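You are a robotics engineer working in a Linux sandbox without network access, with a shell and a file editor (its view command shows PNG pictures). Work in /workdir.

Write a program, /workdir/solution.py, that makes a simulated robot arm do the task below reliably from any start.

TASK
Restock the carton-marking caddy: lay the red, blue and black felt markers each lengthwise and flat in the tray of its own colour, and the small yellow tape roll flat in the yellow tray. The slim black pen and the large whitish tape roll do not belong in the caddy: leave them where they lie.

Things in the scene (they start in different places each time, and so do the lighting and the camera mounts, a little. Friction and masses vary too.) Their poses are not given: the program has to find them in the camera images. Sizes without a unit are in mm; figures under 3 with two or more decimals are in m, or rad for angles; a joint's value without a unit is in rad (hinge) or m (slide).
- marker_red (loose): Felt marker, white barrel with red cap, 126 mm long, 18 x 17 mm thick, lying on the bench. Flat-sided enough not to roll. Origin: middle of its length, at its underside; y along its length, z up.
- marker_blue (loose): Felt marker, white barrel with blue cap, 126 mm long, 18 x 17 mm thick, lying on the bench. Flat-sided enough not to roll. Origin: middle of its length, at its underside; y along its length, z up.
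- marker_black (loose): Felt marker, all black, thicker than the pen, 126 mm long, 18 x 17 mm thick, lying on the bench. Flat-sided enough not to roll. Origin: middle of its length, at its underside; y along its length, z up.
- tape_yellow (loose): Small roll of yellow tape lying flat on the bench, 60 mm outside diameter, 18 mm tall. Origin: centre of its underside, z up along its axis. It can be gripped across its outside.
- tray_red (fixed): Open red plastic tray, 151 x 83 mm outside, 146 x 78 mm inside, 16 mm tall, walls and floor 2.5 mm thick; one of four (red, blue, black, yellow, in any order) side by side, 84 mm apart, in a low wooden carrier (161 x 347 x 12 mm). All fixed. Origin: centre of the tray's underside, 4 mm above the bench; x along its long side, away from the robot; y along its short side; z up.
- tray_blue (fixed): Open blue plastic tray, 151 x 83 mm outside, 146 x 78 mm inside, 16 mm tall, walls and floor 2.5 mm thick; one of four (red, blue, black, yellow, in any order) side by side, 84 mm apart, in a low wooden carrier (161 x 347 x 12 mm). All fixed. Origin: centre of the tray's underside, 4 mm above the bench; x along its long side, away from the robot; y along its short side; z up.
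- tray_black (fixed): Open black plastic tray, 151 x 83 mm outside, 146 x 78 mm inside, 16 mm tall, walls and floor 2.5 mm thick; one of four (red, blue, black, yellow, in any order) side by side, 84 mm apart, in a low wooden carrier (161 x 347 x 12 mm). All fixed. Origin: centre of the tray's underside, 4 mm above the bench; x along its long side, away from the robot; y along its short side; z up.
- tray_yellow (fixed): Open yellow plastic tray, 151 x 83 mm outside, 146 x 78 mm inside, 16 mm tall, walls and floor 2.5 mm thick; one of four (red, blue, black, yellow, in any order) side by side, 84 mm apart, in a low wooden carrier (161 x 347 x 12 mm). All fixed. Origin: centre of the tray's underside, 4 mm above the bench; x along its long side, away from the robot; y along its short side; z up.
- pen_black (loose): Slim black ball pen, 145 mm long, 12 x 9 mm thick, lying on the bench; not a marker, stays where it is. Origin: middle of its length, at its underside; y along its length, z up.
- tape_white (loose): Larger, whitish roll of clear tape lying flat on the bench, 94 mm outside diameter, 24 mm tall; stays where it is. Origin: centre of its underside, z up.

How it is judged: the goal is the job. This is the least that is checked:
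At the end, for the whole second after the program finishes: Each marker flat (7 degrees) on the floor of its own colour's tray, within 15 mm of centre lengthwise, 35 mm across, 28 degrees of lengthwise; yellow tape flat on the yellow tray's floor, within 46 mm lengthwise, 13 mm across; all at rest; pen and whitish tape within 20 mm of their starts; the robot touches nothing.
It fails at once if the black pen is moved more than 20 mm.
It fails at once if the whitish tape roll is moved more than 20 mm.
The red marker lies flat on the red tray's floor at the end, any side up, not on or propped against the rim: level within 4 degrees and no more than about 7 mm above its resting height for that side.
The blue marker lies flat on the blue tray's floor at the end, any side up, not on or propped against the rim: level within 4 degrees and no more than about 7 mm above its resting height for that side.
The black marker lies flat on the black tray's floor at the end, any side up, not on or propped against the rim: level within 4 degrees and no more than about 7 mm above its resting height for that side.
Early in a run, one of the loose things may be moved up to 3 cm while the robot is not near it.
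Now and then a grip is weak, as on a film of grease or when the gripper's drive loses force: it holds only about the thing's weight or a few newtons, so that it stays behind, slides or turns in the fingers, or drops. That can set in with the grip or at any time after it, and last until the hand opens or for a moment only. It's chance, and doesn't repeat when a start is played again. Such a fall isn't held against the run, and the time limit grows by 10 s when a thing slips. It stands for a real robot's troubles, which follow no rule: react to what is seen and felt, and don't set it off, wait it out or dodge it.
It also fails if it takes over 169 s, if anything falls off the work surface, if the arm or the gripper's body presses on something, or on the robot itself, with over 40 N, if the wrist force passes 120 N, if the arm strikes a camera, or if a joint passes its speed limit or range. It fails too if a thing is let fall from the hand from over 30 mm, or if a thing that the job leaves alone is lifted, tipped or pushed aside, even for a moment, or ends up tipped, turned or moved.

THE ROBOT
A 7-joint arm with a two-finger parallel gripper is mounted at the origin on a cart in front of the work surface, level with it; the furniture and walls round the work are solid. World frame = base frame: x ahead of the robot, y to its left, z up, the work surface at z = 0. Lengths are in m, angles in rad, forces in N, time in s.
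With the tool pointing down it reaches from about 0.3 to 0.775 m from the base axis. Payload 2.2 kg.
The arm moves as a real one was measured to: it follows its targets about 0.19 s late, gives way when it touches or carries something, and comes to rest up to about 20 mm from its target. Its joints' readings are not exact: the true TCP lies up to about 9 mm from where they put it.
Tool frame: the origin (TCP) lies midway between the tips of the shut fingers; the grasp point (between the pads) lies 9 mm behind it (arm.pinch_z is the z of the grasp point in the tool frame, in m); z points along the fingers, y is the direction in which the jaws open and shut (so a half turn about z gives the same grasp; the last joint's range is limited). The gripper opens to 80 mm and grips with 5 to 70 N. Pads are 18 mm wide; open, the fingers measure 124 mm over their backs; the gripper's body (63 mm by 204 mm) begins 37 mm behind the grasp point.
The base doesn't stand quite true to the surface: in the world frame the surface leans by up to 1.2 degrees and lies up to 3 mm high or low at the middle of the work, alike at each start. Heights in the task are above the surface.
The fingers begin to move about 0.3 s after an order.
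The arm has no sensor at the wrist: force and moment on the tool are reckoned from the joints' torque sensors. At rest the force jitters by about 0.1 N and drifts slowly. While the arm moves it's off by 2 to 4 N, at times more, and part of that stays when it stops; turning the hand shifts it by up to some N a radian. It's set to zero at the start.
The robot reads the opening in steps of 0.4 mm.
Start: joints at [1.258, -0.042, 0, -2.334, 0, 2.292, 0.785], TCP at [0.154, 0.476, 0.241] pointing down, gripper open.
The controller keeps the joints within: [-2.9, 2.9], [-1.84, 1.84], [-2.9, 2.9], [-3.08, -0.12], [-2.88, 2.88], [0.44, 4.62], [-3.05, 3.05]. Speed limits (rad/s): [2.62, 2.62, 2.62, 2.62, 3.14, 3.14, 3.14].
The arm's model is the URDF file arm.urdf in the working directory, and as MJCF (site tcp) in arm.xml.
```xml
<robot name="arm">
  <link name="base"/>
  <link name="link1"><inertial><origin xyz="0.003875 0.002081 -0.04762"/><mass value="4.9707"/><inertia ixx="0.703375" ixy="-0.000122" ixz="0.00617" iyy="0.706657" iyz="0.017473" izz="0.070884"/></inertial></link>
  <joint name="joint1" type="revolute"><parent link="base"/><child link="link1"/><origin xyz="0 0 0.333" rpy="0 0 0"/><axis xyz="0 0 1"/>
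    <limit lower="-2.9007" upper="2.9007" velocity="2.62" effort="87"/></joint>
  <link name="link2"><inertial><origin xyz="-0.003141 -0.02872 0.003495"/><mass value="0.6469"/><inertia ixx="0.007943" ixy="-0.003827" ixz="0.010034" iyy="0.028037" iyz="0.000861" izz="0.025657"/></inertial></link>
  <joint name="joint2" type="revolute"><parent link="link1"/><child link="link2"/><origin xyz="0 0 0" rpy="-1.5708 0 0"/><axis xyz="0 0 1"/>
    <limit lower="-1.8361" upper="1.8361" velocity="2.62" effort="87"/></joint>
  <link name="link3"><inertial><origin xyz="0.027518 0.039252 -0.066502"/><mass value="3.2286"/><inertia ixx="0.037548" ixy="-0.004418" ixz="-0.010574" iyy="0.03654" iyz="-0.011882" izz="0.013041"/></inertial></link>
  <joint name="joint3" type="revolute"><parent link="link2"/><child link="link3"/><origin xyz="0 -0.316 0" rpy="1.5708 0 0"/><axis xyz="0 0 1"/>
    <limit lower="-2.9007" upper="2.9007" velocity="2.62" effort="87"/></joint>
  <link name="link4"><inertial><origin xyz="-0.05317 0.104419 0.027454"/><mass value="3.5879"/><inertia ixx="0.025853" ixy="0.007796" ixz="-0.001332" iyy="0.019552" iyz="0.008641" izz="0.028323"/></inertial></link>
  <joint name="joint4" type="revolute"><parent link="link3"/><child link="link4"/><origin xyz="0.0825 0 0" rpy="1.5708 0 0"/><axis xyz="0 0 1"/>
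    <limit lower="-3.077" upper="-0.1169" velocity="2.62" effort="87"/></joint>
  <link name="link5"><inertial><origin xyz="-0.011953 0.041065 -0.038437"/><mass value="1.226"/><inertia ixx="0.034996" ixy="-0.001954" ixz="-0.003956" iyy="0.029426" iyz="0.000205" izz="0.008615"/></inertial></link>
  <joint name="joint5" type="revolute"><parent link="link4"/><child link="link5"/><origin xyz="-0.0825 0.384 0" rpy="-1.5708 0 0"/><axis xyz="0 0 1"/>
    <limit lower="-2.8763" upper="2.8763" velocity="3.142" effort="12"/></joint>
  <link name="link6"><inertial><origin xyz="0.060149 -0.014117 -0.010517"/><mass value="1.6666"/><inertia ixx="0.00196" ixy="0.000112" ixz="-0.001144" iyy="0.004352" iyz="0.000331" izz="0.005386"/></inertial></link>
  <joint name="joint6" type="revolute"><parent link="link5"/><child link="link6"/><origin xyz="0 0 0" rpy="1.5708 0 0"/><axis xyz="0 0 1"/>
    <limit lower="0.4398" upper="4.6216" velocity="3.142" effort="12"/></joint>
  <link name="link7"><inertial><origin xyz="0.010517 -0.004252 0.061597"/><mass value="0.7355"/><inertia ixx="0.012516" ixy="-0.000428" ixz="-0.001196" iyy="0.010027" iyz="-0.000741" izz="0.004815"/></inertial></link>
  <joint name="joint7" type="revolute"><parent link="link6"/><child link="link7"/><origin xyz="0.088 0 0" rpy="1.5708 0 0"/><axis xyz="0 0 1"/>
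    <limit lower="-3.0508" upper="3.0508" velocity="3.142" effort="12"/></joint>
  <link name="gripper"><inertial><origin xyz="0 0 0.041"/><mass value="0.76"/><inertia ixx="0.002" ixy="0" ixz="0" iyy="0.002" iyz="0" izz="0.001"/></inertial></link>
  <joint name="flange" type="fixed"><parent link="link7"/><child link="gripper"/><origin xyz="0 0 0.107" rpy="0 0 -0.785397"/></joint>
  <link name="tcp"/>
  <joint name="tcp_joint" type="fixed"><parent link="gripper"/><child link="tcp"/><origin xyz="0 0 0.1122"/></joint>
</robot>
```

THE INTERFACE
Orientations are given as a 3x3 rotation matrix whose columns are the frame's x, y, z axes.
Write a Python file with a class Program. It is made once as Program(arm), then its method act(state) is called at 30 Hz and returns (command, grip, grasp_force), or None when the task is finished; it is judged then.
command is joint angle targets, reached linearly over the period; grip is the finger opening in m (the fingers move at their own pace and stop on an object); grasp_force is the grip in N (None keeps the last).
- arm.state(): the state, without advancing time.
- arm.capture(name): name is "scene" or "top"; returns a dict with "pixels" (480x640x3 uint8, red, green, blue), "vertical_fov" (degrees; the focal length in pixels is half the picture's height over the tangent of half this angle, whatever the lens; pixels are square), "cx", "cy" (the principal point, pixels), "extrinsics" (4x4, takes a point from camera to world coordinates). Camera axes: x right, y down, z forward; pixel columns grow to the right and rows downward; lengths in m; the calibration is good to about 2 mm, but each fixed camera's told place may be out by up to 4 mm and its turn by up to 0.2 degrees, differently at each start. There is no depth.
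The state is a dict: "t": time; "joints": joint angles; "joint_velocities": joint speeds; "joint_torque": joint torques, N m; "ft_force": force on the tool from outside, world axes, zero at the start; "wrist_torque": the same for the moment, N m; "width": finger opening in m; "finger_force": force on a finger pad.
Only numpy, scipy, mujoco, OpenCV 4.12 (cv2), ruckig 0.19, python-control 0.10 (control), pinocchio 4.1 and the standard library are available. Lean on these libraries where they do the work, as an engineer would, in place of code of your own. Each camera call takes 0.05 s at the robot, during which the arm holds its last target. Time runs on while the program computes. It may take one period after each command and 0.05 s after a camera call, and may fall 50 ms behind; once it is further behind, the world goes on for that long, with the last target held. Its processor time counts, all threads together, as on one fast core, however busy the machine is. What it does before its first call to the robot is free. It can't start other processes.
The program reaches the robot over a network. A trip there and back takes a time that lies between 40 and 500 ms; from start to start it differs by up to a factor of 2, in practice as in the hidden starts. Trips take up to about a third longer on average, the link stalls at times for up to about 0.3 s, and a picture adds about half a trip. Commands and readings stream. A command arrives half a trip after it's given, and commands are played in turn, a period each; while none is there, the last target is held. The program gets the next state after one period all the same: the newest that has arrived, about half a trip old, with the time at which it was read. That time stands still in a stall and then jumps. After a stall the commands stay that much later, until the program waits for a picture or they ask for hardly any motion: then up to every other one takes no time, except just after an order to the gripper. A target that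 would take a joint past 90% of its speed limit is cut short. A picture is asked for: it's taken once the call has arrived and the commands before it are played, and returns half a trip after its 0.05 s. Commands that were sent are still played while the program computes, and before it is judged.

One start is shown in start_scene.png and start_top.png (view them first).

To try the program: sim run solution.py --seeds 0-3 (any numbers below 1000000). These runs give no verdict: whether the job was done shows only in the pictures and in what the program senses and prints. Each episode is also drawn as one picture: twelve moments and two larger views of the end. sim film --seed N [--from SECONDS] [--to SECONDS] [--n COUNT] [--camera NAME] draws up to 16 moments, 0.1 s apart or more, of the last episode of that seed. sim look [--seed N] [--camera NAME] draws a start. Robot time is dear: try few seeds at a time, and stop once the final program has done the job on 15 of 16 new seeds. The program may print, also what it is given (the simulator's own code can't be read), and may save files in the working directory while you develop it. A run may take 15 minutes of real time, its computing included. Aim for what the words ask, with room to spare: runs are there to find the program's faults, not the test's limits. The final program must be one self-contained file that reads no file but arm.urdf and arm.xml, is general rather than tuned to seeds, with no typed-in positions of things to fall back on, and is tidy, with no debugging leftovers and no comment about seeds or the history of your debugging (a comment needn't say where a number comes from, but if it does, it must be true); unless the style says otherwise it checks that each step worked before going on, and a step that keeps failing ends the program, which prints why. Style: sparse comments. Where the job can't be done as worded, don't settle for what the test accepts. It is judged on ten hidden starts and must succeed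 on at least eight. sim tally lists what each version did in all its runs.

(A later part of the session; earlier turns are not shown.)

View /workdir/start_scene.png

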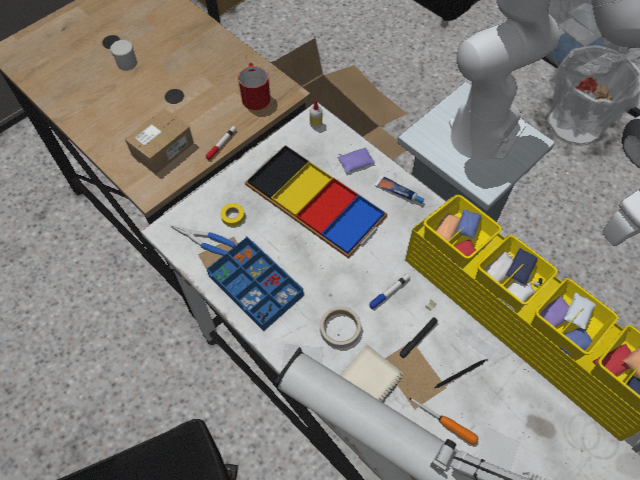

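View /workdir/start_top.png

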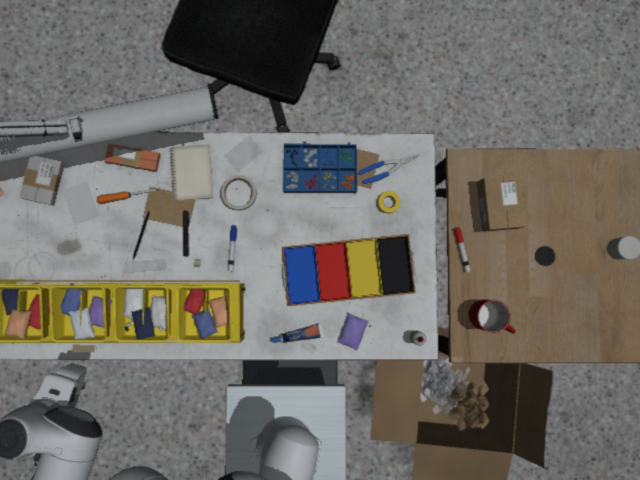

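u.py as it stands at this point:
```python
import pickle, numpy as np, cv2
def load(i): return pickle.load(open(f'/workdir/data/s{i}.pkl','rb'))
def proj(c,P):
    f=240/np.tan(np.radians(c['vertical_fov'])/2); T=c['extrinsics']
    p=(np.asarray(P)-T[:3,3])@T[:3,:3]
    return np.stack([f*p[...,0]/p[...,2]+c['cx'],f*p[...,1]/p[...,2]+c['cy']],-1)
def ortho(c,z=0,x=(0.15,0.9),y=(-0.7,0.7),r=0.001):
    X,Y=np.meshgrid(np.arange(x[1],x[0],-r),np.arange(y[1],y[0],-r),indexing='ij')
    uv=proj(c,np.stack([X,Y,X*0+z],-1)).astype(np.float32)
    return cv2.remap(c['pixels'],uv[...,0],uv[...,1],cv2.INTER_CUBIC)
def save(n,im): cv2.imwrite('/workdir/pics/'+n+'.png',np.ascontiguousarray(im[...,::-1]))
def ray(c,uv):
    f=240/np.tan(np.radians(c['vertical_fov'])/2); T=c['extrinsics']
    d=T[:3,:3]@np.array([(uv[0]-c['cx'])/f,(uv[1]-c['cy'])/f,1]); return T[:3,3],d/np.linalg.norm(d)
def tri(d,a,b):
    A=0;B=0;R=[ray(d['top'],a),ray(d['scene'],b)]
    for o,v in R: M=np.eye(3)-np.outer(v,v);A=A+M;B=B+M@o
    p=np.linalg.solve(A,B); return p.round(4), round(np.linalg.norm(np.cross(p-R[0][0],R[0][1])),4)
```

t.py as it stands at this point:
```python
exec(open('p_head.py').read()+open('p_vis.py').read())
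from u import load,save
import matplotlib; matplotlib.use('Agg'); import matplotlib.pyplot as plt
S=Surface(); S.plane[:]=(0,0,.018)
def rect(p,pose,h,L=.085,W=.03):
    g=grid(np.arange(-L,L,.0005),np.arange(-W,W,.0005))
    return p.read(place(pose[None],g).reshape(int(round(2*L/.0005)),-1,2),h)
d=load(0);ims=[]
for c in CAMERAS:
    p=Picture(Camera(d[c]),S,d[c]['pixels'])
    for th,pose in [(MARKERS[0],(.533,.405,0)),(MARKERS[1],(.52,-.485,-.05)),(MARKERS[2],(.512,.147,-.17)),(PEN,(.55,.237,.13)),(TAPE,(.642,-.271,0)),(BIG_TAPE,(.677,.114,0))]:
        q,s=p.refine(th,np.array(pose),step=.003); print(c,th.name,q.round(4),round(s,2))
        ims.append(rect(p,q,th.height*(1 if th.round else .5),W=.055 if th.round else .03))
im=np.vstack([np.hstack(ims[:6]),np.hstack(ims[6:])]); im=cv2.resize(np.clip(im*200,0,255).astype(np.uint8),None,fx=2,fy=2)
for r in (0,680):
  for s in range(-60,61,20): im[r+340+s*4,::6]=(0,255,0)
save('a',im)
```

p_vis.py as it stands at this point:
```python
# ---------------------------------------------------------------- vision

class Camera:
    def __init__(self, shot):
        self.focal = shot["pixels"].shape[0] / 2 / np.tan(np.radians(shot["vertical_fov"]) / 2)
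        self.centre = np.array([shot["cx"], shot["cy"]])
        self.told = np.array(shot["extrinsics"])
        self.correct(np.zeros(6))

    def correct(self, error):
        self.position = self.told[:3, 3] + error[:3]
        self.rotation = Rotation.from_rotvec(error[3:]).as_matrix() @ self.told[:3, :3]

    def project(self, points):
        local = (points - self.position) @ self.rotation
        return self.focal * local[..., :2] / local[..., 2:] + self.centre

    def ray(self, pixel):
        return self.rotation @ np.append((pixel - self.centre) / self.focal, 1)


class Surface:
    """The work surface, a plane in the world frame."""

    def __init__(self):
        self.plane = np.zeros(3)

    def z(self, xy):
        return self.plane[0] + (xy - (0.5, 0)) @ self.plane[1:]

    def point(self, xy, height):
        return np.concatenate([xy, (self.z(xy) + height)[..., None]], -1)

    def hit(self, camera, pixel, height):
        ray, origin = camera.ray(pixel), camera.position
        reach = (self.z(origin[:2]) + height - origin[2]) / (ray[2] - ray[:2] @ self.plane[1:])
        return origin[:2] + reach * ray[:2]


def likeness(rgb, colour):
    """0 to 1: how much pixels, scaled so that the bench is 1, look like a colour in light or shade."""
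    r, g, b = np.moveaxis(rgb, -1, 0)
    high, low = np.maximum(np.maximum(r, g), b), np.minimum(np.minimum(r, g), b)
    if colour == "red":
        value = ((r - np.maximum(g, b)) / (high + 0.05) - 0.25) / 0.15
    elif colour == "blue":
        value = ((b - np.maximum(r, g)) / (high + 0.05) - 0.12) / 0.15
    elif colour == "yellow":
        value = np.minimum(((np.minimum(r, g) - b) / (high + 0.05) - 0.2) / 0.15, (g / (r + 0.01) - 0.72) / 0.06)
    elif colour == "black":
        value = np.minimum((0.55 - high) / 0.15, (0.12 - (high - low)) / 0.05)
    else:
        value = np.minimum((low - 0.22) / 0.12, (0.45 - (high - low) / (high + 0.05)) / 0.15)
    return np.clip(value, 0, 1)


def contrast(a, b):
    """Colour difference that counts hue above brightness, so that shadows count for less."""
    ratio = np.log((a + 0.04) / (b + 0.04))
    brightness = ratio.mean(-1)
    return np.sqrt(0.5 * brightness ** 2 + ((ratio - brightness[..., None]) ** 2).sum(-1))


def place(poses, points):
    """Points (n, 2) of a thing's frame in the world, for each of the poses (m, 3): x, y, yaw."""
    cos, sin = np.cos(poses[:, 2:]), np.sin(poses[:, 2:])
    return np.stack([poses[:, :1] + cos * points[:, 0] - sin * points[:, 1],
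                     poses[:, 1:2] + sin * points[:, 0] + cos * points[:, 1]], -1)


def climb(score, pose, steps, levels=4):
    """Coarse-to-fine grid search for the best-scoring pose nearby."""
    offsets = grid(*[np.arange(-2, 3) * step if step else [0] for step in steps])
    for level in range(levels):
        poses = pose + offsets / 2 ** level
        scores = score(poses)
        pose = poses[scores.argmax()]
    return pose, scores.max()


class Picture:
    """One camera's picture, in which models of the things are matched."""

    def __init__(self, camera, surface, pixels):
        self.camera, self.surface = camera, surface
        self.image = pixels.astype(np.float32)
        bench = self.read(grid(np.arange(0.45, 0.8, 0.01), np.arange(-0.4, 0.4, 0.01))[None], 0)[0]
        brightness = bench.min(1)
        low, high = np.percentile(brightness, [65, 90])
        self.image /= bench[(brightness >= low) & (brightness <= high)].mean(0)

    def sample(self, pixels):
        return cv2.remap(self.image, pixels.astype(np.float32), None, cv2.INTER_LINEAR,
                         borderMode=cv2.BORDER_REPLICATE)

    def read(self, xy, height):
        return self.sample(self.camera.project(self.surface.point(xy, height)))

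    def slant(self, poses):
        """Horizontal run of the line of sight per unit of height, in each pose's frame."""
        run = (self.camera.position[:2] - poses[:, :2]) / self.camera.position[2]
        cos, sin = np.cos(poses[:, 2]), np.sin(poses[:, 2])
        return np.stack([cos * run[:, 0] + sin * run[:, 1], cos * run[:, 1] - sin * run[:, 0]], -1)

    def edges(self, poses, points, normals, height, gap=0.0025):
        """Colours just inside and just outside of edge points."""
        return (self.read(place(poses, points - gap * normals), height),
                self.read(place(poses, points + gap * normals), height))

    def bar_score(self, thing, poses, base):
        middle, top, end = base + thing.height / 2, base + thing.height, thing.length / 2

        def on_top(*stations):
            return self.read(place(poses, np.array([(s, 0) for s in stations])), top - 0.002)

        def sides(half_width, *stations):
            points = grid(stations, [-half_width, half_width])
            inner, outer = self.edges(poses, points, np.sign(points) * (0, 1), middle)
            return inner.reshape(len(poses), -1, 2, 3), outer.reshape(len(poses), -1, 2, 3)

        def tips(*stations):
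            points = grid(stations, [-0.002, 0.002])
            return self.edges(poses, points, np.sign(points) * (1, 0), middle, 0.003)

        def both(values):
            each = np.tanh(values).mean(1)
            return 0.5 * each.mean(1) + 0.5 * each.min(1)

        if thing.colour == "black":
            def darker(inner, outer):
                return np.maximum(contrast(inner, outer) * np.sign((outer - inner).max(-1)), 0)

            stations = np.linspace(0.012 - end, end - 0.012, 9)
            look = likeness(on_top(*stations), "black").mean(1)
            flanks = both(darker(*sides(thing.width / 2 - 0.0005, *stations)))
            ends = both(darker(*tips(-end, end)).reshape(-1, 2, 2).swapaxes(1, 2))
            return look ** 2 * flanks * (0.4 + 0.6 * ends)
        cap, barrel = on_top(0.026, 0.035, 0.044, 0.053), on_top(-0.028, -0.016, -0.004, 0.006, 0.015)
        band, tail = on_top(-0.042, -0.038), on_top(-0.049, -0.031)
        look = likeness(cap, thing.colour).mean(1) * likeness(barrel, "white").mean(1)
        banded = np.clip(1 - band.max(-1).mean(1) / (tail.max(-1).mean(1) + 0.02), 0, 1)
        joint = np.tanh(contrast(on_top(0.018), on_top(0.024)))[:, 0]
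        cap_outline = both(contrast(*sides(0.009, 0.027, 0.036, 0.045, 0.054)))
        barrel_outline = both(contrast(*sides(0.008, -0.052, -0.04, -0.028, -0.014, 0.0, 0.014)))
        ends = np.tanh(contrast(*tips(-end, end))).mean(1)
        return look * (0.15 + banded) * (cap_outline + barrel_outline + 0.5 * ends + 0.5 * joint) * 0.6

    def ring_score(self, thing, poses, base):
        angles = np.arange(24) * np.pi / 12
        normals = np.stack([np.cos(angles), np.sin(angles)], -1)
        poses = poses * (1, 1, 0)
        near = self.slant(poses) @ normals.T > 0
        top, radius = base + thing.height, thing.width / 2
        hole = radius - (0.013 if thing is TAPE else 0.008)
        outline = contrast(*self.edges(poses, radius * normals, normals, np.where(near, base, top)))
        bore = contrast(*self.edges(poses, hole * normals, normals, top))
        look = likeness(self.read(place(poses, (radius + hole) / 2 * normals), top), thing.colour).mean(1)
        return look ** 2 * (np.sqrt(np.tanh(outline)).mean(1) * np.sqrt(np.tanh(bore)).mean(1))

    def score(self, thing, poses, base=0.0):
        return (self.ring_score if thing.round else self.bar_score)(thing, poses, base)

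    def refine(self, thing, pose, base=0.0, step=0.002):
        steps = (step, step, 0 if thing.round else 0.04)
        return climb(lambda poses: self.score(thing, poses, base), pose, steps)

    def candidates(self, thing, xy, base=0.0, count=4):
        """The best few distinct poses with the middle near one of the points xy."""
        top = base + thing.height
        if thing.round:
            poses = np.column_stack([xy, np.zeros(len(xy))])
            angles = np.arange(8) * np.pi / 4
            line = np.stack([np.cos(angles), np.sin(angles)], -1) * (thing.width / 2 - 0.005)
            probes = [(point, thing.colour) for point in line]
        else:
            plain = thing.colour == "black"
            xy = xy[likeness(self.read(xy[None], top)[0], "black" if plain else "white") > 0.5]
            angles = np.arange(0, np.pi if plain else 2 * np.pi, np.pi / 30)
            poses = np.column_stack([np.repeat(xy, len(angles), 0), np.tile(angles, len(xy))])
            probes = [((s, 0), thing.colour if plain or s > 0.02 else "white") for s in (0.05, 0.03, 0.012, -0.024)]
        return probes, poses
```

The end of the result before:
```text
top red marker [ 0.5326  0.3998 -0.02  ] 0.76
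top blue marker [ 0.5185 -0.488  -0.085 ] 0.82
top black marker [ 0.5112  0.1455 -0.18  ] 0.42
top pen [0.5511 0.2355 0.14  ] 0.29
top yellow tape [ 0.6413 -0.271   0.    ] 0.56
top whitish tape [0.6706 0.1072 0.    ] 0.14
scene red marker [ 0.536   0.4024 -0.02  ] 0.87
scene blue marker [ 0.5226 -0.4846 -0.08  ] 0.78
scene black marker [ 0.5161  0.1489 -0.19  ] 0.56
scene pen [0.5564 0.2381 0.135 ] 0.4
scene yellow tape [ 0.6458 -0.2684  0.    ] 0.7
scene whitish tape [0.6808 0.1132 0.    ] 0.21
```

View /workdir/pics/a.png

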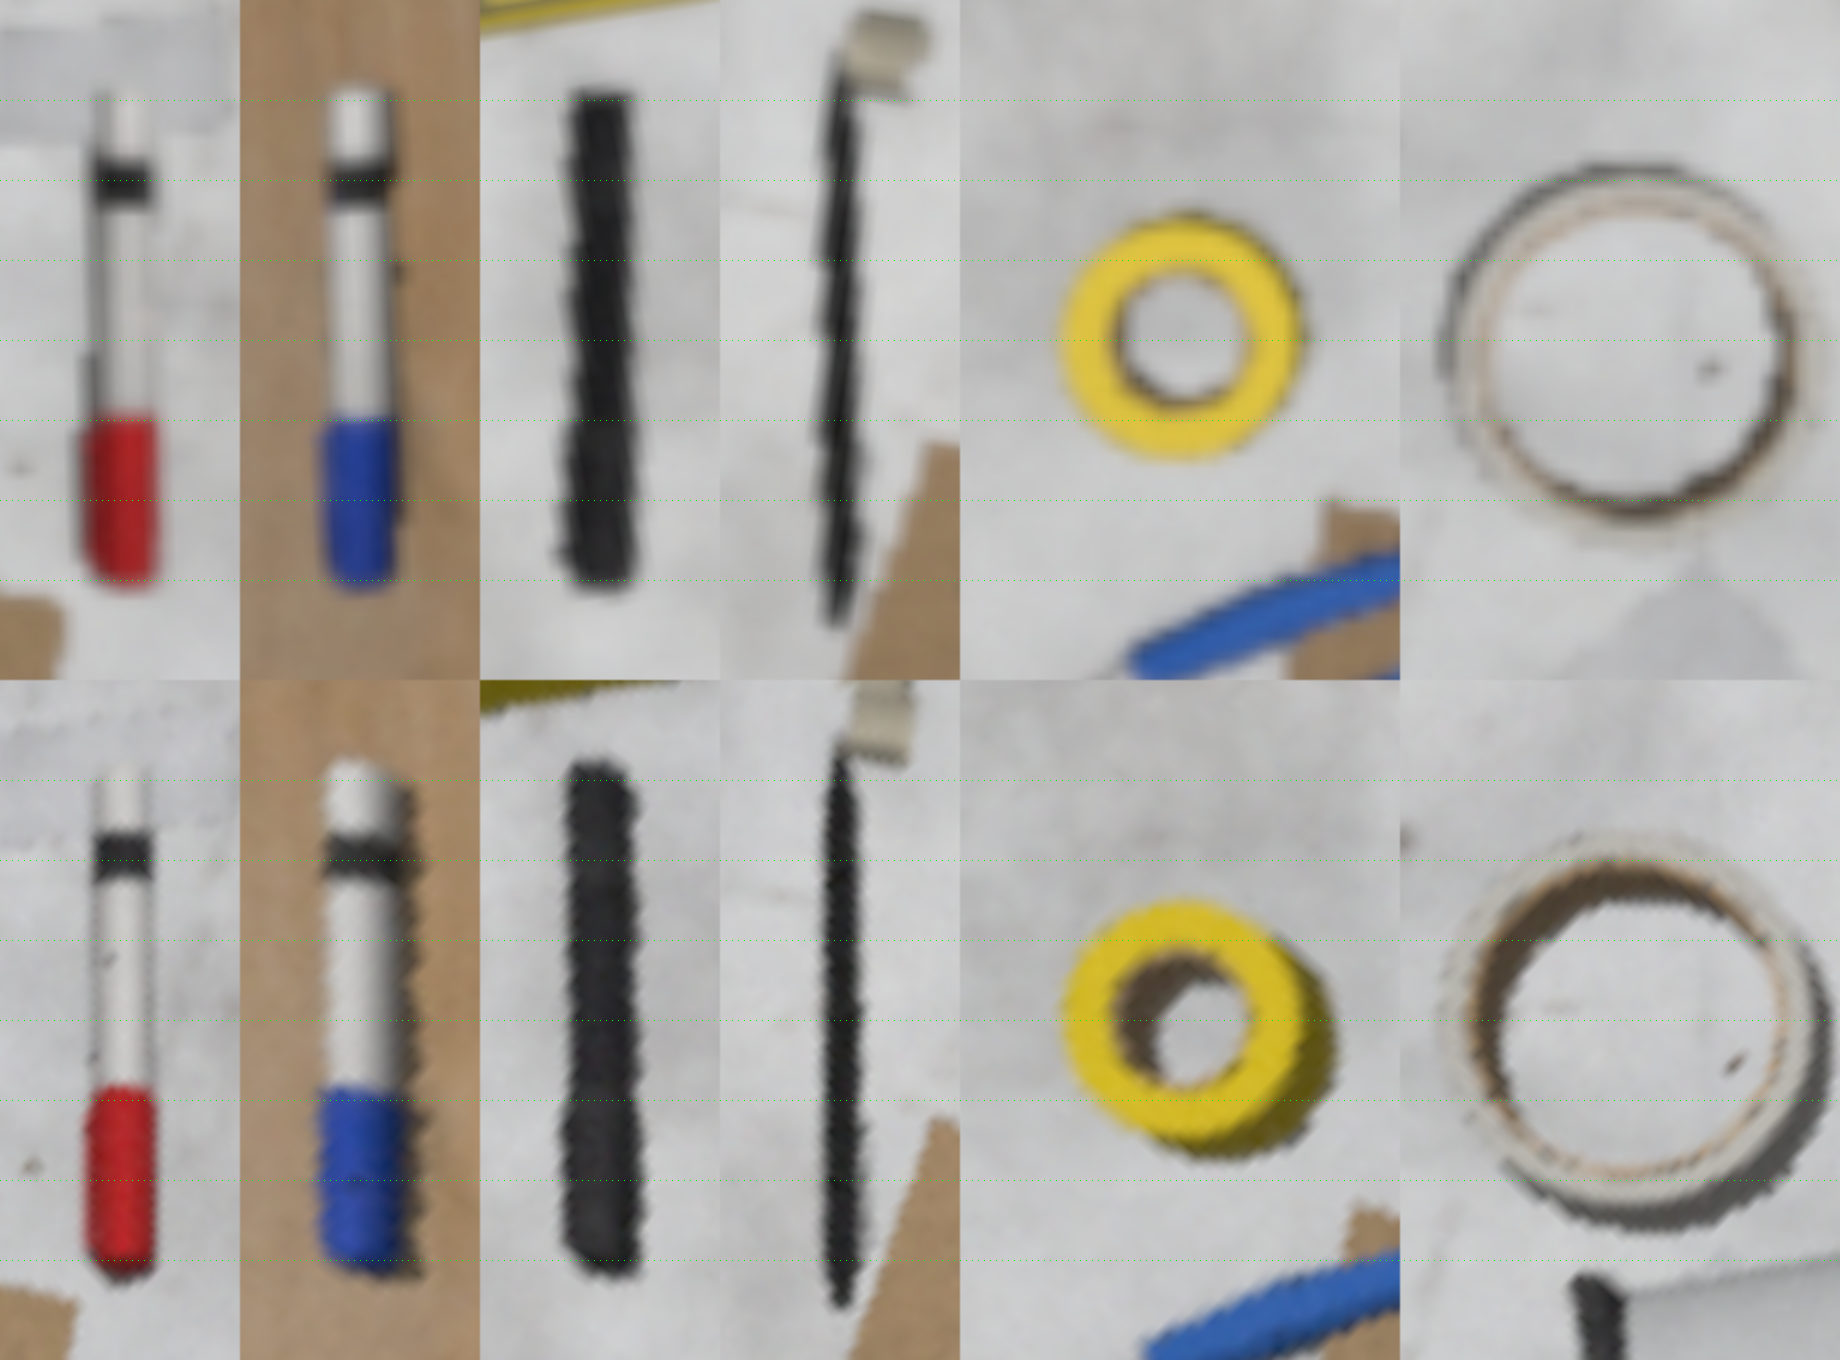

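```bash
cd /workdir; python3 - <<'E'
s=open('p_vis.py').read()
s=s[:s.index('    def candidates(')]
s=s.replace('''            look = likeness(on_top(*stations), "black").mean(1)
            flanks = both(darker(*sides(thing.width / 2 - 0.0005, *stations)))
''','''            inner, outer = sides(thing.width / 2 - 0.001, *stations)
            look = likeness(on_top(*stations), "black").mean(1)
            flanks = both(darker(inner, outer))
''').replace('on_top(0.018), on_top(0.024)','on_top(0.016), on_top(0.022)').replace('sides(0.008, -0.052','sides(0.0075, -0.052')
s=s.replace("on_top(-0.042, -0.038), on_top(-0.049, -0.031)","on_top(-0.042, -0.037), on_top(-0.048, -0.031)").replace("0.006, 0.015)","0.006, 0.014)")
s+='''    def candidates(self, thing, xy, base=0.0, count=4):
        """The best few distinct matches, sought from the points xy that have the thing's colour."""
        top = base + thing.height
        if thing.round:
            poses = np.column_stack([xy, np.zeros(len(xy))])
            probes = [(turn(k * np.pi / 3) @ (thing.width / 2 - 0.005, 0), thing.colour) for k in range(6)]
        else:
            xy = xy[likeness(self.read(xy[:, None], top)[:, 0], thing.colour) > 0.5]
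            plain = thing.colour == "black"
            angles = np.arange(0, np.pi if plain else 2 * np.pi, np.pi / 30)
            poses = np.column_stack([np.repeat(xy, len(angles), 0), np.tile(angles, len(xy))])
            if plain:
                probes = [((s, 0), "black") for s in (0.05, -0.05, 0.025, -0.025)]
            else:
                poses[:, :2] = place(poses, np.array([(-0.04, 0)]))[:, 0]
                probes = [((s, 0), "white") for s in (0.012, -0.024)] + [((s, 0), thing.colour) for s in (0.028, 0.052)]
        for point, colour in probes:
            poses = poses[likeness(self.read(place(poses, np.array([point])), top)[:, 0], colour) > 0.3]
        scores = self.score(thing, poses, base) if len(poses) else np.zeros(0)
        found = []
        while len(found) < count and scores.any():
            best = poses[scores.argmax()]
            found.append(self.refine(thing, best, base))
            scores[np.linalg.norm(poses[:, :2] - best[:2], axis=1) < 0.02] = 0
        return found

    def search_near(self, thing, pose, radius, base=0.0, swing=0.0):
        shifts = np.arange(-radius, radius + 1e-6, 0.003)
        turns = [0] if thing.round else np.arange(-swing, swing + 1e-6, 0.07)
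        poses = pose + grid(shifts, shifts, turns)
        return self.refine(thing, poses[self.score(thing, poses, base).argmax()], base)

    def tray_blobs(self, colour):
        """Centres of the tray-sized patches of a colour."""
        xs, ys = np.arange(*WORK_X, 0.003), np.arange(*WORK_Y, 0.003)
        xy = grid(xs, ys)
        mask = (likeness(self.read(xy[:, None], TRAY_RIM)[:, 0], colour) > 0.5) & ~in_furniture(xy)
        mask = cv2.morphologyEx(mask.reshape(len(xs), -1).astype(np.uint8), cv2.MORPH_CLOSE, np.ones((3, 3)))
        mask = cv2.morphologyEx(mask, cv2.MORPH_OPEN, np.ones((9, 9)))
        blobs = []
        for contour in cv2.findContours(mask, cv2.RETR_EXTERNAL, cv2.CHAIN_APPROX_NONE)[0]:
            (column, row), size, _ = cv2.minAreaRect(contour)
            if np.allclose(np.sort(size)[::-1] * 0.003, 2 * TRAY_HALF, atol=0.02):
                blobs.append(np.array([xs[0] + row * 0.003, ys[0] + column * 0.003]))
        return blobs

    def find_caddy(self):
        """Rough pose of the caddy and the colours of its trays from right to left."""
        slots = np.column_stack([np.zeros(4), (np.arange(4) - 1.5) * TRAY_PITCH])
        colours = ("red", "blue", "yellow", "black")
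        best = (0.7, None)
        for centres in itertools.product(*map(self.tray_blobs, colours[:3])):
            centres = np.array(centres)
            row = centres[centres[:, 1].argmax()] - centres[centres[:, 1].argmin()]
            yaw = np.arctan2(-row[0], row[1])
            for order in itertools.permutations(range(4)):
                middles = centres - slots[list(order[:3])] @ turn(yaw).T
                if np.ptp(middles, axis=0).max() > 0.015:
                    continue
                pose = np.append(middles.mean(0), yaw)
                floor = slots[order[3]] + grid(np.linspace(-0.06, 0.06, 7), np.linspace(-0.03, 0.03, 5))
                dark = likeness(self.read(place(pose[None], floor), TRAY_FLOOR), "black").mean()
                if dark > best[0]:
                    best = (dark, (pose, [colours[order.index(slot)] for slot in range(4)]))
        return best[1]

    def fit_caddy(self, pose):
        """Refine the caddy's pose on the changes of hue at the trays' rims."""
        along, across = np.linspace(-0.06, 0.06, 9), (np.arange(4) - 1.5) * TRAY_PITCH
        walls = grid(along, np.array([-1, 0, 1]) * TRAY_PITCH)
        ends = grid([-TRAY_HALF[0], TRAY_HALF[0]], (across[:, None] + np.linspace(-0.028, 0.028, 6)).ravel())
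        normals = np.vstack([np.tile((0, 1), (len(walls), 1)), np.sign(ends) * (1, 0)])
        heights = np.where(normals @ self.slant(pose[None])[0] * np.abs(normals[:, 0]) > 0, 0.012, TRAY_RIM)

        def score(poses):
            inner, outer = self.edges(poses, np.vstack([walls, ends]), normals, heights, 0.002)
            hues = [side / (side.sum(-1, keepdims=True) + 0.1) for side in (inner, outer)]
            return np.linalg.norm(hues[0] - hues[1], axis=-1).mean(1)

        poses = pose + grid(*[np.arange(-0.021, 0.022, 0.003)] * 2, [0])
        return climb(score, poses[score(poses).argmax()], (0.002, 0.002, 0.012))[0]

    def find_disc(self, outline):
        """Pixel shift that lays an outline (n, 3) on a dark disc, and how well it matches."""
        pixels = self.camera.project(outline)
        normals = pixels - pixels.mean(0)
        normals /= np.linalg.norm(normals, axis=1, keepdims=True)

        def score(shifts):
            inner, outer = (self.sample(pixels + side * normals + shifts[:, None]).max(-1) for side in (-1, 1))
            return np.tanh(2 * (outer - inner) / (inner + 0.1)).mean(1)

        shifts = grid(*[np.arange(-12.0, 13)] * 2)
        return climb(score, shifts[score(shifts).argmax()], (0.5, 0.5))


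'''
s=s.replace('''        return cv2.remap(self.image, pixels.astype(np.float32), None, cv2.INTER_LINEAR,
                         borderMode=cv2.BORDER_REPLICATE)
''','''        flat = pixels.reshape(1, -1, 2).astype(np.float32)
        parts = [cv2.remap(self.image, flat[:, i:i + 30000], None, cv2.INTER_LINEAR, borderMode=cv2.BORDER_REPLICATE)
                 for i in range(0, flat.shape[1], 30000)]
        return np.hstack(parts or [np.zeros((1, 0, 3))]).reshape(*pixels.shape[:-1], 3)
''')
open('p_vis.py','w').write(s)
E
cat > t.py <<'E'
exec(open('p_head.py').read()+open('p_vis.py').read())
from u import load,save
import time
np.set_printoptions(precision=3,suppress=True,linewidth=170)
S=Surface()
XY=grid(np.arange(*WORK_X,.003),np.arange(*WORK_Y,.003)); XY=XY[~in_furniture(XY)]
for i in range(19):
    d=load(i);P={c:Picture(Camera(d[c]),S,d[c]['pixels']) for c in CAMERAS}
    t=time.time();pose,order=P['top'].find_caddy(); a=P['top'].fit_caddy(pose);b=P['scene'].fit_caddy(a); print(i,order,a,(a-pose)*1000,(b-a)*1000,round(time.time()-t,2))
    for th in MARKERS+[TAPE,PEN]:
        t=time.time();r=[]
        for q,s in P['top'].candidates(th,XY):
            q2,s2=P['scene'].search_near(th,q,.021); r.append((s*s2)**.5 if 0 else (s,s2,q,q2))
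        r.sort(key=lambda x:-x[0]*x[1])
        print('   %-13s'%th.name,np.array(r[0][:2]),r[0][2],((r[0][3]-r[0][2])*1000).round(1),'next',[ (np.array(x[:2]),x[2][:2]) for x in r[1:2]],round(time.time()-t,2))
E
python3 t.py | sed 's/array//g'
```

```text
0 ['blue', 'red', 'yellow', 'black'] [ 0.45  -0.147 -0.104] [ 0.75  0.25 -9.  ] [ 5.75  4.25 18.  ] 0.07
   red marker    [0.753 0.861] [ 0.533  0.401 -0.01 ] [  1.    1.5 -15. ] next [(([0.216, 0.225], dtype=float32), ([ 0.293, -0.036]))] 0.19
   blue marker   [0.795 0.798] [ 0.518 -0.486  6.203] [8.5 7.7 0. ] next [(([0.276, 0.286], dtype=float32), ([ 0.758, -0.062]))] 0.4
   black marker  [0.46  0.557] [0.511 0.146 2.962] [  3.5   2.3 -10. ] next [(([0.163, 0.152], dtype=float32), ([ 0.73 , -0.427]))] 0.09
   yellow tape   [0.551 0.688] [ 0.641 -0.27   0.   ] [6.8 4.8 0. ] next [(([0.057, 0.151], dtype=float32), ([ 0.403, -0.082]))] 0.04
   pen           [0.315 0.418] [0.55  0.236 0.145] [  5.5   1.8 -15. ] next [(([0.105, 0.336], dtype=float32), ([ 0.452, -0.06 ]))] 0.09
1 ['black', 'red', 'yellow', 'blue'] [ 0.476 -0.185 -0.037] [ 0.5 -1.   6. ] [10.5  1.  -6. ] 0.07
   red marker    [0.713 0.864] [0.51  0.154 0.035] [  6.8  -2.  -35. ] next [(([0.284, 0.163], dtype=float32), ([0.591, 0.147]))] 0.18
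   blue marker   [0.653 0.795] [0.558 0.414 0.025] [  3.8  -5.2 -10. ] next [(([0.27 , 0.318], dtype=float32), ([ 0.756, -0.071]))] 0.39
   black marker  [0.326 0.527] [0.53  0.253 0.055] [ 5.8 -3.8  5. ] next [(([0.134, 0.195], dtype=float32), ([ 0.526, -0.478]))] 0.08
   yellow tape   [0.556 0.684] [ 0.638 -0.268  0.   ] [11.2  1.7  0. ] next [(([0.076, 0.152], dtype=float32), ([ 0.529, -0.162]))] 0.04
   pen           [0.271 0.267] [ 0.523 -0.478 -0.03 ] [15.   4.3  5. ] next [(([0.266, 0.264], dtype=float32), ([ 0.468, -0.349]))] 0.08
2 ['black', 'yellow', 'blue', 'red'] [ 0.454 -0.142  0.011] [ -1.75  -0.5  -15.  ] [ 3.25  9.25 16.5 ] 0.06
   red marker    [0.69  0.831] [0.557 0.379 0.025] [ -6.    3.2 -55. ] next [(([0.254, 0.289], dtype=float32), ([0.636, 0.384]))] 0.19
   blue marker   [0.626 0.792] [0.533 0.153 6.094] [-3.   2.8 25. ] next [(([0.342, 0.294], dtype=float32), ([ 0.695, -0.218]))] 0.32
   black marker  [0.41  0.515] [0.552 0.247 0.08 ] [-3.8  2.7 -5. ] next [(([0.13 , 0.147], dtype=float32), ([ 0.717, -0.419]))] 0.08
   yellow tape   [0.541 0.741] [0.682 0.116 0.   ] [-3.2  5.   0. ] next [(([0.083, 0.166], dtype=float32), ([ 0.403, -0.168]))] 0.04
   pen           [0.221 0.275] [ 0.519 -0.479  0.204] [ 6.2 14.7 -5. ] next [(([0.223, 0.146], dtype=float32), ([ 0.458, -0.231]))] 0.08
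3 ['black', 'blue', 'red', 'yellow'] [ 0.453 -0.197  0.083] [ 0.25  0.   10.5 ] [-6.25  5.75 -3.  ] 0.06
   red marker    [0.759 0.591] [ 0.512 -0.478  0.279] [-3.5  8.2 10. ] next [(([0.199, 0.124], dtype=float32), ([ 0.294, -0.032]))] 0.17
   blue marker   [0.637 0.471] [0.522 0.134 0.13 ] [-10.    4.5 -40. ] next [(([0.246, 0.15 ], dtype=float32), ([ 0.762, -0.077]))] 0.31
   black marker  [0.461 0.373] [0.55  0.393 0.02 ] [-13.    1.2 -15. ] next [(([0.127, 0.098], dtype=float32), ([0.567, 0.267]))] 0.08
   yellow tape   [0.551 0.559] [0.675 0.102 0.   ] [-9.8  3.   0. ] next [(([0.054, 0.103], dtype=float32), ([ 0.39 , -0.053]))] 0.04
   pen           [0.262 0.237] [0.563 0.267 0.269] [ -8.2   2.8 -10. ] next [(([0.161, 0.087], dtype=float32), ([ 0.466, -0.362]))] 0.08
4 ['black', 'blue', 'red', 'yellow'] [ 0.455 -0.131  0.03 ] [ 0.75 -0.25 12.  ] [ 5.   -2.75  7.5 ] 0.06
   red marker    [0.787 0.599] [ 0.518 -0.477 -0.005] [ 9.8 -1.5 15. ] next [(([0.233, 0.15 ], dtype=float32), ([ 0.288, -0.031]))] 0.16
   blue marker   [0.627 0.543] [0.52  0.158 0.025] [ -0.2  -1.8 -45. ] next [(([0.319, 0.167], dtype=float32), ([ 0.752, -0.061]))] 0.26
   black marker  [0.453 0.442] [0.554 0.255 2.997] [ -0.2  -3.5 -10. ] next [(([0.116, 0.113], dtype=float32), ([0.531, 0.384]))] 0.07
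   yellow tape   [0.533 0.558] [ 0.633 -0.282  0.   ] [ 8.  -1.7  0. ] next [(([0.067, 0.113], dtype=float32), ([0.4  , 0.013]))] 0.04
   pen           [0.324 0.331] [ 0.523  0.385 -0.01 ] [-0.5 -4.5  5. ] next [(([0.164, 0.101], dtype=float32), ([ 0.459, -0.295]))] 0.07
5 ['red', 'blue', 'black', 'yellow'] [ 0.472 -0.163 -0.12 ] [  1.5    0.25 -12.  ] [ 6.5 -0.5 25.5] 0.06
   red marker    [0.713 0.869] [0.52  0.143 0.229] [  3.2  -1.  -30. ] next [(([0.249, 0.239], dtype=float32), ([ 0.291, -0.031]))] 0.2
   blue marker   [0.602 0.785] [0.554 0.239 6.014] [  2.8   0.5 -85. ] next [(([0.361, 0.38 ], dtype=float32), ([ 0.758, -0.057]))] 0.25
   black marker  [0.393 0.39 ] [ 0.518 -0.479  3.017] [11.5  1.3 10. ] next [(([0.103, 0.278], dtype=float32), ([ 0.701, -0.434]))] 0.08
   yellow tape   [0.529 0.749] [0.675 0.099 0.   ] [ 4.2 -1.8  0. ] next [(([0.066, 0.145], dtype=float32), ([ 0.435, -0.013]))] 0.04
   pen           [0.298 0.401] [0.552 0.404 0.115] [-0.5 -4.  15. ] next [(([0.145, 0.306], dtype=float32), ([ 0.478, -0.161]))] 0.08
6 ['black', 'yellow', 'blue', 'red'] [ 0.455 -0.176  0.119] [ 0.   -0.25  0.  ] [5.5 3.5 4.5] 0.06
   red marker    [0.495 0.629] [0.527 0.256 0.234] [1.  0.3 0. ] next [(([0.157, 0.209], dtype=float32), ([ 0.348, -0.078]))] 0.17
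   blue marker   [0.583 0.774] [ 0.526 -0.484  6.168] [  7.5   7.2 -15. ] next [(([0.225, 0.298], dtype=float32), ([ 0.693, -0.219]))] 0.31
   black marker  [0.354 0.47 ] [0.551 0.388 0.02 ] [  0.   -0.7 -10. ] next [(([0.08 , 0.199], dtype=float32), ([ 0.717, -0.424]))] 0.08
   yellow tape   [0.445 0.626] [ 0.637 -0.284  0.   ] [5.5 4.  0. ] next [(([0.054, 0.106], dtype=float32), ([ 0.514, -0.229]))] 0.04
   pen           [0.208 0.289] [0.523 0.153 3.052] [ 0.8  1.5 20. ] next [(([0.124, 0.122], dtype=float32), ([0.552, 0.389]))] 0.09
7 ['black', 'blue', 'yellow', 'red'] [ 0.479 -0.145 -0.04 ] [ 0.5  -0.25  1.5 ] [-2.5   4.25  3.  ] 0.07
   red marker    [0.792 0.832] [0.525 0.363 0.   ] [ -6.   1. -35.] next [(([0.194, 0.191], dtype=float32), ([0.665, 0.411]))] 0.22
   blue marker   [0.65  0.594] [0.518 0.13  0.025] [ -4.5   4.5 -60. ] next [(([0.354, 0.149], dtype=float32), ([ 0.763, -0.076]))] 0.38
   black marker  [0.446 0.468] [0.559 0.267 0.11 ] [-5.   1.2 -5. ] next [(([0.132, 0.13 ], dtype=float32), ([ 0.515, -0.479]))] 0.08
   yellow tape   [0.556 0.613] [ 0.647 -0.266  0.   ] [-1.8  5.3  0. ] next [(([0.066, 0.13 ], dtype=float32), ([ 0.426, -0.117]))] 0.04
   pen           [0.309 0.223] [ 0.514 -0.481  0.199] [2.2 9.5 0. ] next [(([0.214, 0.106], dtype=float32), ([ 0.471, -0.31 ]))] 0.08
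8 ['black', 'blue', 'yellow', 'red'] [ 0.479 -0.145 -0.04 ] [ 0.5  -0.25  1.5 ] [-2.5   4.25  3.  ] 0.09
   red marker    [0.792 0.832] [0.525 0.363 0.   ] [ -6.   1. -35.] next [(([0.194, 0.191], dtype=float32), ([0.665, 0.411]))] 0.22
   blue marker   [0.65  0.594] [0.518 0.13  0.025] [ -4.5   4.5 -60. ] next [(([0.354, 0.149], dtype=float32), ([ 0.763, -0.076]))] 0.37
   black marker  [0.446 0.468] [0.559 0.267 0.11 ] [-5.   1.2 -5. ] next [(([0.132, 0.13 ], dtype=float32), ([ 0.515, -0.479]))] 0.09
   yellow tape   [0.556 0.613] [ 0.647 -0.266  0.   ] [-1.8  5.3  0. ] next [(([0.066, 0.13 ], dtype=float32), ([ 0.426, -0.117]))] 0.04
   pen           [0.309 0.223] [ 0.514 -0.481  0.199] [2.2 9.5 0. ] next [(([0.214, 0.106], dtype=float32), ([ 0.471, -0.31 ]))] 0.08
9 ['black', 'yellow', 'blue', 'red'] [ 0.455 -0.176  0.119] [ 0.   -0.25  0.  ] [5.5 3.5 4.5] 0.07
   red marker    [0.495 0.629] [0.527 0.256 0.234] [1.  0.3 0. ] next [(([0.157, 0.209], dtype=float32), ([ 0.348, -0.078]))] 0.17
   blue marker   [0.583 0.774] [ 0.526 -0.484  6.168] [  7.5   7.2 -15. ] next [(([0.225, 0.298], dtype=float32), ([ 0.693, -0.219]))] 0.33
   black marker  [0.354 0.47 ] [0.551 0.388 0.02 ] [  0.   -0.7 -10. ] next [(([0.08 , 0.199], dtype=float32), ([ 0.717, -0.424]))] 0.08
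   yellow tape   [0.445 0.626] [ 0.637 -0.284  0.   ] [5.5 4.  0. ] next [(([0.054, 0.106], dtype=float32), ([ 0.514, -0.229]))] 0.04
   pen           [0.208 0.289] [0.523 0.153 3.052] [ 0.8  1.5 20. ] next [(([0.124, 0.122], dtype=float32), ([0.552, 0.389]))] 0.08
10 ['red', 'blue', 'black', 'yellow'] [ 0.472 -0.163 -0.12 ] [  1.5    0.25 -12.  ] [ 6.5 -0.5 25.5] 0.07
   red marker    [0.713 0.869] [0.52  0.143 0.229] [  3.2  -1.  -30. ] next [(([0.249, 0.239], dtype=float32), ([ 0.291, -0.031]))] 0.2
   blue marker   [0.602 0.785] [0.554 0.239 6.014] [  2.8   0.5 -85. ] next [(([0.361, 0.38 ], dtype=float32), ([ 0.758, -0.057]))] 0.25
   black marker  [0.393 0.39 ] [ 0.518 -0.479  3.017] [11.5  1.3 10. ] next [(([0.103, 0.278], dtype=float32), ([ 0.701, -0.434]))] 0.08
   yellow tape   [0.529 0.749] [0.675 0.099 0.   ] [ 4.2 -1.8  0. ] next [(([0.066, 0.145], dtype=float32), ([ 0.435, -0.013]))] 0.04
   pen           [0.298 0.401] [0.552 0.404 0.115] [-0.5 -4.  15. ] next [(([0.145, 0.306], dtype=float32), ([ 0.478, -0.161]))] 0.08
11 ['black', 'yellow', 'red', 'blue'] [ 0.476 -0.178  0.077] [-1.25  0.25 -9.  ] [11.75  2.75 18.  ] 0.07
   red marker    [0.724 0.612] [0.535 0.263 6.248] [  5.5   1.  -65. ] next [(([0.254, 0.16 ], dtype=float32), ([ 0.29 , -0.033]))] 0.17
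   blue marker   [0.775 0.618] [ 0.511 -0.48   0.055] [12.8  5.5  0. ] next [(([0.346, 0.207], dtype=float32), ([ 0.757, -0.058]))] 0.26
   black marker  [0.434 0.384] [0.53  0.362 2.887] [ 5.5 -1.7 10. ] next [(([0.099, 0.122], dtype=float32), ([ 0.7  , -0.431]))] 0.08
   yellow tape   [0.538 0.59 ] [0.678 0.118 0.   ] [7.  0.3 0. ] next [(([0.065, 0.116], dtype=float32), ([ 0.431, -0.244]))] 0.04
   pen           [0.314 0.268] [0.515 0.133 0.229] [ 8.2  0.5 -5. ] next [(([0.197, 0.101], dtype=float32), ([ 0.493, -0.342]))] 0.08
12 ['blue', 'red', 'black', 'yellow'] [ 0.448 -0.139 -0.   ] [ 0.  0. -6.] [ 2.75  4.   12.  ] 0.07
   red marker    [0.7   0.537] [ 0.508 -0.479  6.143] [ 5.   6.2 20. ] next [(([0.138, 0.214], dtype=float32), ([0.673, 0.409]))] 0.19
   blue marker   [0.464 0.693] [0.561 0.39  6.069] [ -3.8   1.7 -35. ] next [(([0.224, 0.277], dtype=float32), ([0.64 , 0.368]))] 0.41
   black marker  [0.338 0.396] [0.545 0.257 2.982] [-1.8  1.7  5. ] next [(([0.106, 0.071], dtype=float32), ([ 0.705, -0.417]))] 0.08
   yellow tape   [0.513 0.517] [ 0.641 -0.273  0.   ] [3.2 5.  0. ] next [(([0.05 , 0.106], dtype=float32), ([ 0.396, -0.033]))] 0.04
   pen           [0.207 0.26 ] [0.519 0.157 3.067] [-1.2  2.3 15. ] next [(([0.115, 0.095], dtype=float32), ([ 0.449, -0.136]))] 0.08
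13 ['black', 'yellow', 'red', 'blue'] [ 0.457 -0.157  0.059] [1.   0.75 6.  ] [-3.25  6.25 -3.  ] 0.07
   red marker    [0.768 0.93 ] [0.568 0.406 0.15 ] [-12.   1.  -5.] next [(([0.22 , 0.227], dtype=float32), ([0.637, 0.397]))] 0.18
   blue marker   [0.778 0.85 ] [ 0.511 -0.481  6.188] [ 1.2  9.5 20. ] next [(([0.321, 0.369], dtype=float32), ([ 0.696, -0.217]))] 0.41
   black marker  [0.418 0.583] [0.548 0.279 2.952] [ -8.    2.2 -10. ] next [(([0.142, 0.235], dtype=float32), ([ 0.716, -0.417]))] 0.09
   yellow tape   [0.531 0.679] [ 0.65  -0.278  0.   ] [-2.   7.5  0. ] next [(([0.083, 0.16 ], dtype=float32), ([ 0.51 , -0.215]))] 0.04
   pen           [0.315 0.384] [0.53  0.144 2.922] [-7.2  2.8  0. ] next [(([0.167, 0.309], dtype=float32), ([ 0.459, -0.322]))] 0.09
14 ['yellow', 'blue', 'red', 'black'] [ 0.453 -0.158 -0.074] [-0.5   0.25  7.5 ] [ 5.    0.25 -1.5 ] 0.07
   red marker    [0.716 0.875] [0.534 0.378 6.128] [ -2.2  -2.5 -15. ] next [(([0.171, 0.228], dtype=float32), ([0.665, 0.407]))] 0.18
   blue marker   [0.616 0.759] [ 0.51   0.132 -0.025] [  0.8  -0.8 -20. ] next [(([0.326, 0.252], dtype=float32), ([0.59 , 0.124]))] 0.34
   black marker  [0.396 0.479] [ 0.546  0.275 -0.04 ] [ -0.8  -2.  -20. ] next [(([0.145, 0.17 ], dtype=float32), ([0.481, 0.002]))] 0.08
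   yellow tape   [0.538 0.709] [0.654 0.096 0.   ] [ 1.5 -0.5  0. ] next [(([0.106, 0.145], dtype=float32), ([ 0.493, -0.272]))] 0.04
   pen           [0.259 0.297] [ 0.504 -0.479  0.249] [  7.2   3.3 -15. ] next [(([0.196, 0.144], dtype=float32), ([0.467, 0.002]))] 0.08
15 ['red', 'yellow', 'blue', 'black'] [ 0.478 -0.183 -0.045] [ 0.5  -0.25  0.  ] [ 3.75 -1.75 15.  ] 0.07
   red marker    [0.693 0.839] [0.558 0.368 0.105] [ -2.8  -5.  -25. ] next [(([0.19 , 0.279], dtype=float32), ([0.635, 0.381]))] 0.21
   blue marker   [0.664 0.799] [0.557 0.26  0.169] [-2.8 -6.  20. ] next [(([0.318, 0.303], dtype=float32), ([ 0.759, -0.054]))] 0.37
   black marker  [0.396 0.129] [ 0.518 -0.479  2.917] [  8.    1.2 -10. ] next [(([0.109, 0.161], dtype=float32), ([0.527, 0.154]))] 0.09
   yellow tape   [0.538 0.465] [ 0.645 -0.268  0.   ] [ 4.5 -0.5  0. ] next [(([0.059, 0.142], dtype=float32), ([ 0.528, -0.245]))] 0.04
   pen           [0.288 0.393] [0.525 0.155 2.932] [ 0.8 -4.  -5. ] next [(([0.183, 0.084], dtype=float32), ([ 0.482, -0.096]))] 0.08
16 ['red', 'blue', 'black', 'yellow'] [ 0.452 -0.146  0.033] [ 0.  -0.5 -3. ] [ 8.25  1.75 10.5 ] 0.07
   red marker    [0.795 0.527] [ 0.511 -0.473  6.079] [10.2  5.8  0. ] next [(([0.192, 0.128], dtype=float32), ([ 0.58 , -0.501]))] 0.22
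   blue marker   [0.662 0.483] [0.552 0.252 0.239] [ 3.  -3.3  5. ] next [(([0.282, 0.138], dtype=float32), ([ 0.756, -0.052]))] 0.41
   black marker  [0.486 0.375] [0.534 0.4   0.249] [ 2.5 -3.3  0. ] next [(([0.122, 0.086], dtype=float32), ([0.531, 0.164]))] 0.08
   yellow tape   [0.539 0.503] [ 0.643 -0.276  0.   ] [8. 2. 0.] next [(([0.078, 0.093], dtype=float32), ([ 0.396, -0.042]))] 0.04
   pen           [0.295 0.234] [0.527 0.164 0.194] [ 4.5 -2.   0. ] next [(([0.183, 0.11 ], dtype=float32), ([0.535, 0.402]))] 0.09
17 ['black', 'yellow', 'blue', 'red'] [ 0.476 -0.143 -0.103] [ 0.   0.  -1.5] [-1.25  3.5   4.5 ] 0.08
   red marker    [0.526 0.89 ] [0.546 0.398 6.019] [ -7.5   0.5 -30. ] next [(([0.138, 0.173], dtype=float32), ([0.666, 0.41 ]))] 0.17
   blue marker   [0.463 0.782] [0.547 0.279 6.144] [ -5.8   0.  -15. ] next [(([0.217, 0.356], dtype=float32), ([ 0.694, -0.219]))] 0.38
   black marker  [0.269 0.373] [ 0.507 -0.476  0.005] [1.8 7.3 5. ] next [(([0.103, 0.148], dtype=float32), ([0.527, 0.15 ]))] 0.09
   yellow tape   [0.469 0.766] [0.672 0.119 0.   ] [-4.5  1.   0. ] next [(([0.054, 0.164], dtype=float32), ([ 0.418, -0.198]))] 0.04
   pen           [0.239 0.406] [0.526 0.15  2.892] [-4.  1.  0.] next [(([0.114, 0.27 ], dtype=float32), ([ 0.458, -0.308]))] 0.08
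18 ['red', 'yellow', 'black', 'blue'] [ 0.471 -0.173  0.018] [0.25 0.5  6.  ] [ 4.5  4.  12. ] 0.06
   red marker    [0.472 0.876] [0.523 0.136 6.188] [  1.   1. -35.] next [(([0.143, 0.438], dtype=float32), ([0.591, 0.112]))] 0.16
   blue marker   [0.574 0.798] [ 0.508 -0.479  6.134] [  5.8   8.7 -10. ] next [(([0.212, 0.437], dtype=float32), ([ 0.69 , -0.216]))] 0.36
   black marker  [0.328 0.576] [0.542 0.254 3.047] [ 0.8 -1.5 -5. ] next [(([0.083, 0.15 ], dtype=float32), ([0.559, 0.4  ]))] 0.08
   yellow tape   [0.448 0.684] [ 0.642 -0.275  0.   ] [3.8 4.  0. ] next [(([0.05 , 0.149], dtype=float32), ([ 0.42 , -0.233]))] 0.04
   pen           [0.197 0.398] [0.56  0.401 2.862] [-1.5 -2.8  0. ] next [(([0.103, 0.333], dtype=float32), ([ 0.465, -0.17 ]))] 0.08
```

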